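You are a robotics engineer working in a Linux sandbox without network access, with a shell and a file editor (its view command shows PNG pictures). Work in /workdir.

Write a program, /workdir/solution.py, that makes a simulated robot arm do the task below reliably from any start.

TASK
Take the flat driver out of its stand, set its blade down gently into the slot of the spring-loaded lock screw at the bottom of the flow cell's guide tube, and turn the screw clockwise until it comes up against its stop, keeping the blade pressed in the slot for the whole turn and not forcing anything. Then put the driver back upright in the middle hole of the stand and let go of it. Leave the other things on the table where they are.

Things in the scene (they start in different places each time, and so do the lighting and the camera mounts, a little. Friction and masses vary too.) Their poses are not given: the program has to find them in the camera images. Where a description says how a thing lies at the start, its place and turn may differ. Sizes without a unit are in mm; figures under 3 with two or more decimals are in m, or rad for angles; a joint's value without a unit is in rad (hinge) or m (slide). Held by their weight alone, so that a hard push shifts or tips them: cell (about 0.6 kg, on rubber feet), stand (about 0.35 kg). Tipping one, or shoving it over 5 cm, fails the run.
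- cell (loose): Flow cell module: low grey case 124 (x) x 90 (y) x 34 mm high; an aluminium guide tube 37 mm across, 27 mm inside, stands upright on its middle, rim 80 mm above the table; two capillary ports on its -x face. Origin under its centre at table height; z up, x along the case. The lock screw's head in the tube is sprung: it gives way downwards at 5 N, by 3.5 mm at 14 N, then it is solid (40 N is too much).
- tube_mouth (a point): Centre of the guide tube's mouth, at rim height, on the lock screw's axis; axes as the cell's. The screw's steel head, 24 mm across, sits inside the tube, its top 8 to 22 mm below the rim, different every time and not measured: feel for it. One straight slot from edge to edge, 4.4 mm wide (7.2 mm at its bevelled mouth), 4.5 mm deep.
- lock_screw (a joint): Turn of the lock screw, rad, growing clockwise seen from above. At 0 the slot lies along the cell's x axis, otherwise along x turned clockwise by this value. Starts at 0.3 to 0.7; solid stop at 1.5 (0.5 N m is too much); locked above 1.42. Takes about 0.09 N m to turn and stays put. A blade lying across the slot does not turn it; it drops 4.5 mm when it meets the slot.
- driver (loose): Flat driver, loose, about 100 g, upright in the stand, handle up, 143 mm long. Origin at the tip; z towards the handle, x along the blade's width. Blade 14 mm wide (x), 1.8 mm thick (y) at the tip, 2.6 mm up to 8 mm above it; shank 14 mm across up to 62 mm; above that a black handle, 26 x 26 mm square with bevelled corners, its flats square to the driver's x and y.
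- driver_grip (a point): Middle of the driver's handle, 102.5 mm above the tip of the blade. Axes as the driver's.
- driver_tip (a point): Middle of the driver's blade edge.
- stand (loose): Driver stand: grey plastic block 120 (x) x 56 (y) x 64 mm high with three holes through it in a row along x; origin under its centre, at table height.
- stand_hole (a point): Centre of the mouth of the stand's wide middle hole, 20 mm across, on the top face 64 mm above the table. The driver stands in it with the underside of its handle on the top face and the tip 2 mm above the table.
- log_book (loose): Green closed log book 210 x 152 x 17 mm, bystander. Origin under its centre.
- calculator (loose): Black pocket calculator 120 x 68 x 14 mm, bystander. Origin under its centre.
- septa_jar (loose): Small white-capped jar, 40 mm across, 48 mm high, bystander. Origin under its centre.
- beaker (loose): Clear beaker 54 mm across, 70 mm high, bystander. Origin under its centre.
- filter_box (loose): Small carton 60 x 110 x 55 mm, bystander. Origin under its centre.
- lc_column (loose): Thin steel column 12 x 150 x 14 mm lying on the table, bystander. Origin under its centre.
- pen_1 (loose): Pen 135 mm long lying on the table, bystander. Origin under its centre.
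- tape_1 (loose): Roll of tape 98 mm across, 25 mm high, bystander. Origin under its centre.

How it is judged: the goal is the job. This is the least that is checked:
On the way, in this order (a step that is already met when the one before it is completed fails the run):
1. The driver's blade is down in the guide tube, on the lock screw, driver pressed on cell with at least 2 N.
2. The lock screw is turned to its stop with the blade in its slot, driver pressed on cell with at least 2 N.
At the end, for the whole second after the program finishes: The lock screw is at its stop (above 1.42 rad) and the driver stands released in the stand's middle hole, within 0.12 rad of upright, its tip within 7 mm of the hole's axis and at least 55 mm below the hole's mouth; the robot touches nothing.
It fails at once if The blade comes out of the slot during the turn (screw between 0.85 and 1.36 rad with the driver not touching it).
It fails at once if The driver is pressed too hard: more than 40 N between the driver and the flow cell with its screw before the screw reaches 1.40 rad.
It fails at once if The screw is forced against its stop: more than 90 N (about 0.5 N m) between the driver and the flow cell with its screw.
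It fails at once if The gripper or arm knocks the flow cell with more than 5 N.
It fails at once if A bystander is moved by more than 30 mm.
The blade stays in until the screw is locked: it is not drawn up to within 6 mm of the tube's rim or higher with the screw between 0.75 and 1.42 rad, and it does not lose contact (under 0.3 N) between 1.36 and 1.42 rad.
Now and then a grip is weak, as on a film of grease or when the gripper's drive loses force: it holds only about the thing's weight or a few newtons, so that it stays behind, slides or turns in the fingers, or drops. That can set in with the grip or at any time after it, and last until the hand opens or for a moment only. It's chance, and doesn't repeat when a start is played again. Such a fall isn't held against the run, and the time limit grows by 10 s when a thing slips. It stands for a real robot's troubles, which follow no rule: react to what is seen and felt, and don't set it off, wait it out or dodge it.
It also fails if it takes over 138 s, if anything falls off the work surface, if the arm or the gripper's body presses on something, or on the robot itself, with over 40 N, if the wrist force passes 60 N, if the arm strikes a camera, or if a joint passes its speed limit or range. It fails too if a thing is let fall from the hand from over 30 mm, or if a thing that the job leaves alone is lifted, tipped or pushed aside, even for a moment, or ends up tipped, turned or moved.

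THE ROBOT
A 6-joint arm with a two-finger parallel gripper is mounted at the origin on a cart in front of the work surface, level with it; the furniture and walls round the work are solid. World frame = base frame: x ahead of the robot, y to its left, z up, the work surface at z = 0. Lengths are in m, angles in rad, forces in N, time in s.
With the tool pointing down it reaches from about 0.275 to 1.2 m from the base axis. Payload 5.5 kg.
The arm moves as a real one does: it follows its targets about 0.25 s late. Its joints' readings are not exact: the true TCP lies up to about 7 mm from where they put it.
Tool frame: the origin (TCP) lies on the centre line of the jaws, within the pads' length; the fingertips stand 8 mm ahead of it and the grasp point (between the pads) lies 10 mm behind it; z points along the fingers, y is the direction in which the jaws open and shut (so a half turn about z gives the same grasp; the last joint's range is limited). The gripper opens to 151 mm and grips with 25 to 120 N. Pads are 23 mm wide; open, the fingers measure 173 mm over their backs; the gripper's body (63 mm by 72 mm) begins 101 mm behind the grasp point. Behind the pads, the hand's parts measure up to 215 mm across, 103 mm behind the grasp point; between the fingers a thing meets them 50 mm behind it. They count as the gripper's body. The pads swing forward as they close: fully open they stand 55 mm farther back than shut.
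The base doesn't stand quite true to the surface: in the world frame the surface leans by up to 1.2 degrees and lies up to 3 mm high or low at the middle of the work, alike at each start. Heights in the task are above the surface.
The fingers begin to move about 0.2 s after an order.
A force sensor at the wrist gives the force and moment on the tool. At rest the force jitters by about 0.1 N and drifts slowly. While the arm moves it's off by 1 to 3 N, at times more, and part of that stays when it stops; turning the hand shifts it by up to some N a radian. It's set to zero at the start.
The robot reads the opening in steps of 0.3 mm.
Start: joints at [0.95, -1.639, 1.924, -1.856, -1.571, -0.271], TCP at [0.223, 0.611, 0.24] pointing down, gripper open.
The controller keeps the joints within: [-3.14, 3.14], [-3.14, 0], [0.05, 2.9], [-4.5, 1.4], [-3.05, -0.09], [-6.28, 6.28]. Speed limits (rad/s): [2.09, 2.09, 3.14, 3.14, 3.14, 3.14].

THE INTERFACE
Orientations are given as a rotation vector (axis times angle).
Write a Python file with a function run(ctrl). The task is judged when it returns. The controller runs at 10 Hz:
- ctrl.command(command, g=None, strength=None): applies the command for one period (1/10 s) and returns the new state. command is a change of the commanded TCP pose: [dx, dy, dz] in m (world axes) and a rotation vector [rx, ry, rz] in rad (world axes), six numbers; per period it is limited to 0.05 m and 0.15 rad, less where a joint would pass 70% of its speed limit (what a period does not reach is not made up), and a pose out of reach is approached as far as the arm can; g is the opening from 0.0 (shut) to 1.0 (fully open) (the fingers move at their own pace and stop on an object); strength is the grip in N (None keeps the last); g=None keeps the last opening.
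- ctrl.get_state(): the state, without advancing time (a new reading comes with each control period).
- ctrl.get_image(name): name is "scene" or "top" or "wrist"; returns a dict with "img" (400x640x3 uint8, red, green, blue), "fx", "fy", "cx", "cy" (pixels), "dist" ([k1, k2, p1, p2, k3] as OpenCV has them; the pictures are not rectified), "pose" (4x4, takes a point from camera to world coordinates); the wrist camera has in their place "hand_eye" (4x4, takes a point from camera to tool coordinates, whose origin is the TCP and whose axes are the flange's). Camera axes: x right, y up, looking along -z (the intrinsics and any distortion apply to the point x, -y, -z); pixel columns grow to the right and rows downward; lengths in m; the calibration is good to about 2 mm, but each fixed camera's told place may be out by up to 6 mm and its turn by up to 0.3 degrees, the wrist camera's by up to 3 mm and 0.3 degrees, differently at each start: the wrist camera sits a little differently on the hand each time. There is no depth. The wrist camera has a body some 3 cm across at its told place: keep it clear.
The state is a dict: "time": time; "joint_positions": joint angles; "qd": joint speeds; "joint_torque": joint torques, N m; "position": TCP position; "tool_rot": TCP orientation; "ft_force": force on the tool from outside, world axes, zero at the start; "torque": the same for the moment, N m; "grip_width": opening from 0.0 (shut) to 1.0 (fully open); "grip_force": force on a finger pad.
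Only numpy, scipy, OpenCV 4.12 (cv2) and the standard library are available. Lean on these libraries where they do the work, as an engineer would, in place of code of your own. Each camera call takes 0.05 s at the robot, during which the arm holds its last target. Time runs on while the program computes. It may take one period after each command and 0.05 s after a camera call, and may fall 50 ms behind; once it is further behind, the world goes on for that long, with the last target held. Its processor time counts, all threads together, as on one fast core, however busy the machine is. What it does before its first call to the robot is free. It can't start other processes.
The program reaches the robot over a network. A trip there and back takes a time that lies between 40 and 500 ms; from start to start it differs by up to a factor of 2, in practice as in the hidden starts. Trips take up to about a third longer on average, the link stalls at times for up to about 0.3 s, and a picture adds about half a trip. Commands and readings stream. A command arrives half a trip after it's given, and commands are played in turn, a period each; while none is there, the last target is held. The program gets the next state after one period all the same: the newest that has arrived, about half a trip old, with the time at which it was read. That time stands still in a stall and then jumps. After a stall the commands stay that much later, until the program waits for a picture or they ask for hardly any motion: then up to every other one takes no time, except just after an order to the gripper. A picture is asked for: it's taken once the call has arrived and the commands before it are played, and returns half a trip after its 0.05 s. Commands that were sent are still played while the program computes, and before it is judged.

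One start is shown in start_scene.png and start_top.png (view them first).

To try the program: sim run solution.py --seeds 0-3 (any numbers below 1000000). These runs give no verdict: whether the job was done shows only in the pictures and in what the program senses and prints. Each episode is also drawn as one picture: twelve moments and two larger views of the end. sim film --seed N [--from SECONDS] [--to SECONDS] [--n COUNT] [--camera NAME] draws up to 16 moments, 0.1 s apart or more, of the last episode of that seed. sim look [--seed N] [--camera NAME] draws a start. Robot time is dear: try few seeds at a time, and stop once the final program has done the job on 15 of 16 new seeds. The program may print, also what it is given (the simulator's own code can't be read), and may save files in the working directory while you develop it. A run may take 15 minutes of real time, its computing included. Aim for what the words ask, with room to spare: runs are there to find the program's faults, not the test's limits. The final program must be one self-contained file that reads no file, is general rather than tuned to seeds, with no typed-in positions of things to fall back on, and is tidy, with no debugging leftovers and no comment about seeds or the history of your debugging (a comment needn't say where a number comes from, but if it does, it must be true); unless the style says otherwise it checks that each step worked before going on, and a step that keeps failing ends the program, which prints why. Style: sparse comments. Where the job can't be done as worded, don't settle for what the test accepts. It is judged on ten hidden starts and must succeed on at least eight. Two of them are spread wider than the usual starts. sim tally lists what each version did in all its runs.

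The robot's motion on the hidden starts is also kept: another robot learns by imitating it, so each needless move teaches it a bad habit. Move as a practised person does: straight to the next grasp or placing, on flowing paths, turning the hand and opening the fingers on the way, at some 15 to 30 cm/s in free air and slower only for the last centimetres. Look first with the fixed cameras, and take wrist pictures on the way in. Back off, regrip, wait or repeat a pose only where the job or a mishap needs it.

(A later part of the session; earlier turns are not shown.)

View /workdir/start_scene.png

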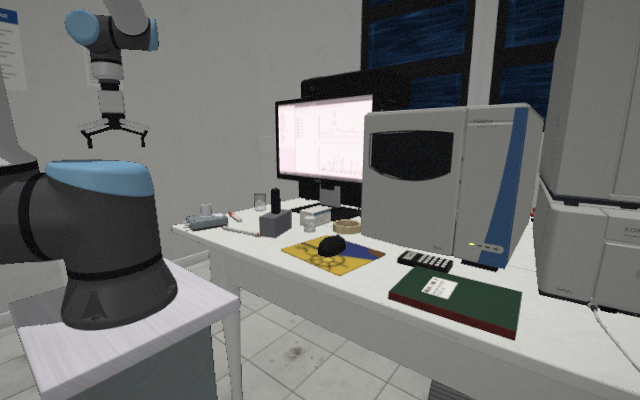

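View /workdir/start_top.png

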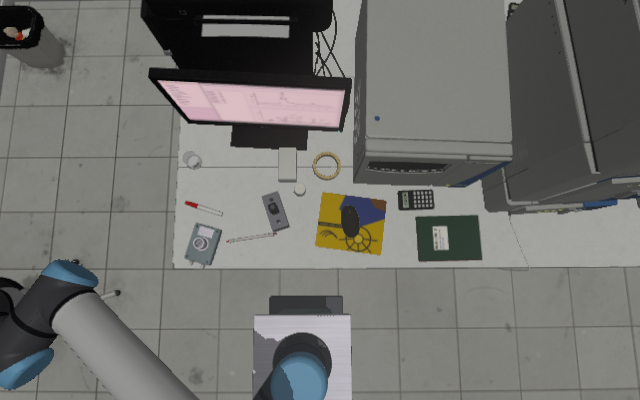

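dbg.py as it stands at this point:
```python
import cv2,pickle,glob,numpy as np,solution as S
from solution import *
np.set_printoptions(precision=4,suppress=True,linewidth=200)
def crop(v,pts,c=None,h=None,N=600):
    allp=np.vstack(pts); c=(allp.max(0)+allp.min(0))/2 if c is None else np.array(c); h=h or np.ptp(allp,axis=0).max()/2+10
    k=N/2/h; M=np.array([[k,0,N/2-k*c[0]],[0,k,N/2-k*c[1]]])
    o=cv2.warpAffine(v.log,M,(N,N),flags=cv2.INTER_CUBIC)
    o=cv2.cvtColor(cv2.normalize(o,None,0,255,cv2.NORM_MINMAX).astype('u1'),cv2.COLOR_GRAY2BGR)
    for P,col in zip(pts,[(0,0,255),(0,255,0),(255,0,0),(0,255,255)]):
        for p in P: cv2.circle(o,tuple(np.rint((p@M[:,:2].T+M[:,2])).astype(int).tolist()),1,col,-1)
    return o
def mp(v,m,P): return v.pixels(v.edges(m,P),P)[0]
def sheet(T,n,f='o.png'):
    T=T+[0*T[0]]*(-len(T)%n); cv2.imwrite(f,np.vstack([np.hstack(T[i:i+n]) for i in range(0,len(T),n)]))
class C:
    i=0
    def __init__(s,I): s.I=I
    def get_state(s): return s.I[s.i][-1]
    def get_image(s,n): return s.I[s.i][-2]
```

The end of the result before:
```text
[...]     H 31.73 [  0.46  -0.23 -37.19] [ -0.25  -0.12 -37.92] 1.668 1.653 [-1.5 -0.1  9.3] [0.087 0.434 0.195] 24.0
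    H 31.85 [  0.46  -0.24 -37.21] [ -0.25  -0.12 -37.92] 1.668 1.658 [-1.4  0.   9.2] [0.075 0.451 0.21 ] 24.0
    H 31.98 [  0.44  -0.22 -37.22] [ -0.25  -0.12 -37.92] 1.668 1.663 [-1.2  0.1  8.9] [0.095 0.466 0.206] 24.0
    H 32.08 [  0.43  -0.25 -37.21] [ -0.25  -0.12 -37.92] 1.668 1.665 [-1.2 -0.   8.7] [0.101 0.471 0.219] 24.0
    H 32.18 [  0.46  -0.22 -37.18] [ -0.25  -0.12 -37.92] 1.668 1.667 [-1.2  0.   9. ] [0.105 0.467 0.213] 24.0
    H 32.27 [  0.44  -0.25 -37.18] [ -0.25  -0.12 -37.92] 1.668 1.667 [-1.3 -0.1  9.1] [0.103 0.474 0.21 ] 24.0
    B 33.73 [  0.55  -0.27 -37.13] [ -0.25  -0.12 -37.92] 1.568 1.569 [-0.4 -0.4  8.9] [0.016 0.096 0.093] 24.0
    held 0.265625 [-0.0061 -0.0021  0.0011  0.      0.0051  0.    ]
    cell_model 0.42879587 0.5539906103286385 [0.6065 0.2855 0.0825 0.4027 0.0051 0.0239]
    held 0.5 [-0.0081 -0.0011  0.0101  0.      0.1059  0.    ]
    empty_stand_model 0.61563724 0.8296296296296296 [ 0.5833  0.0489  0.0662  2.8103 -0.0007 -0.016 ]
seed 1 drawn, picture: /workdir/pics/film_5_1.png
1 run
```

```bash
cd /workdir; python3 - <<'E'
from dbg import *
f=sorted(glob.glob('d/r_*'))[-1];L,I=pickle.load(open(f,'rb'))
for s,c,g in L:
    if 4<s['time']<13 or 21.8<s['time']<22.4 or s['time']>36: print('%.2f'%s['time'],s['position'],g,'%.1f %.1f'%(s['grip_width']*151,s['grip_force']),s['ft_force'].round(1),s['torque'].round(2))
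print([ (n,s['time']) for n,im,s in I])
E
```

View /workdir/pics/film_5_1.png

```text
Traceback (most recent call last):
  File "<stdin>", line 2, in <module>
IndexError: list index out of range
```

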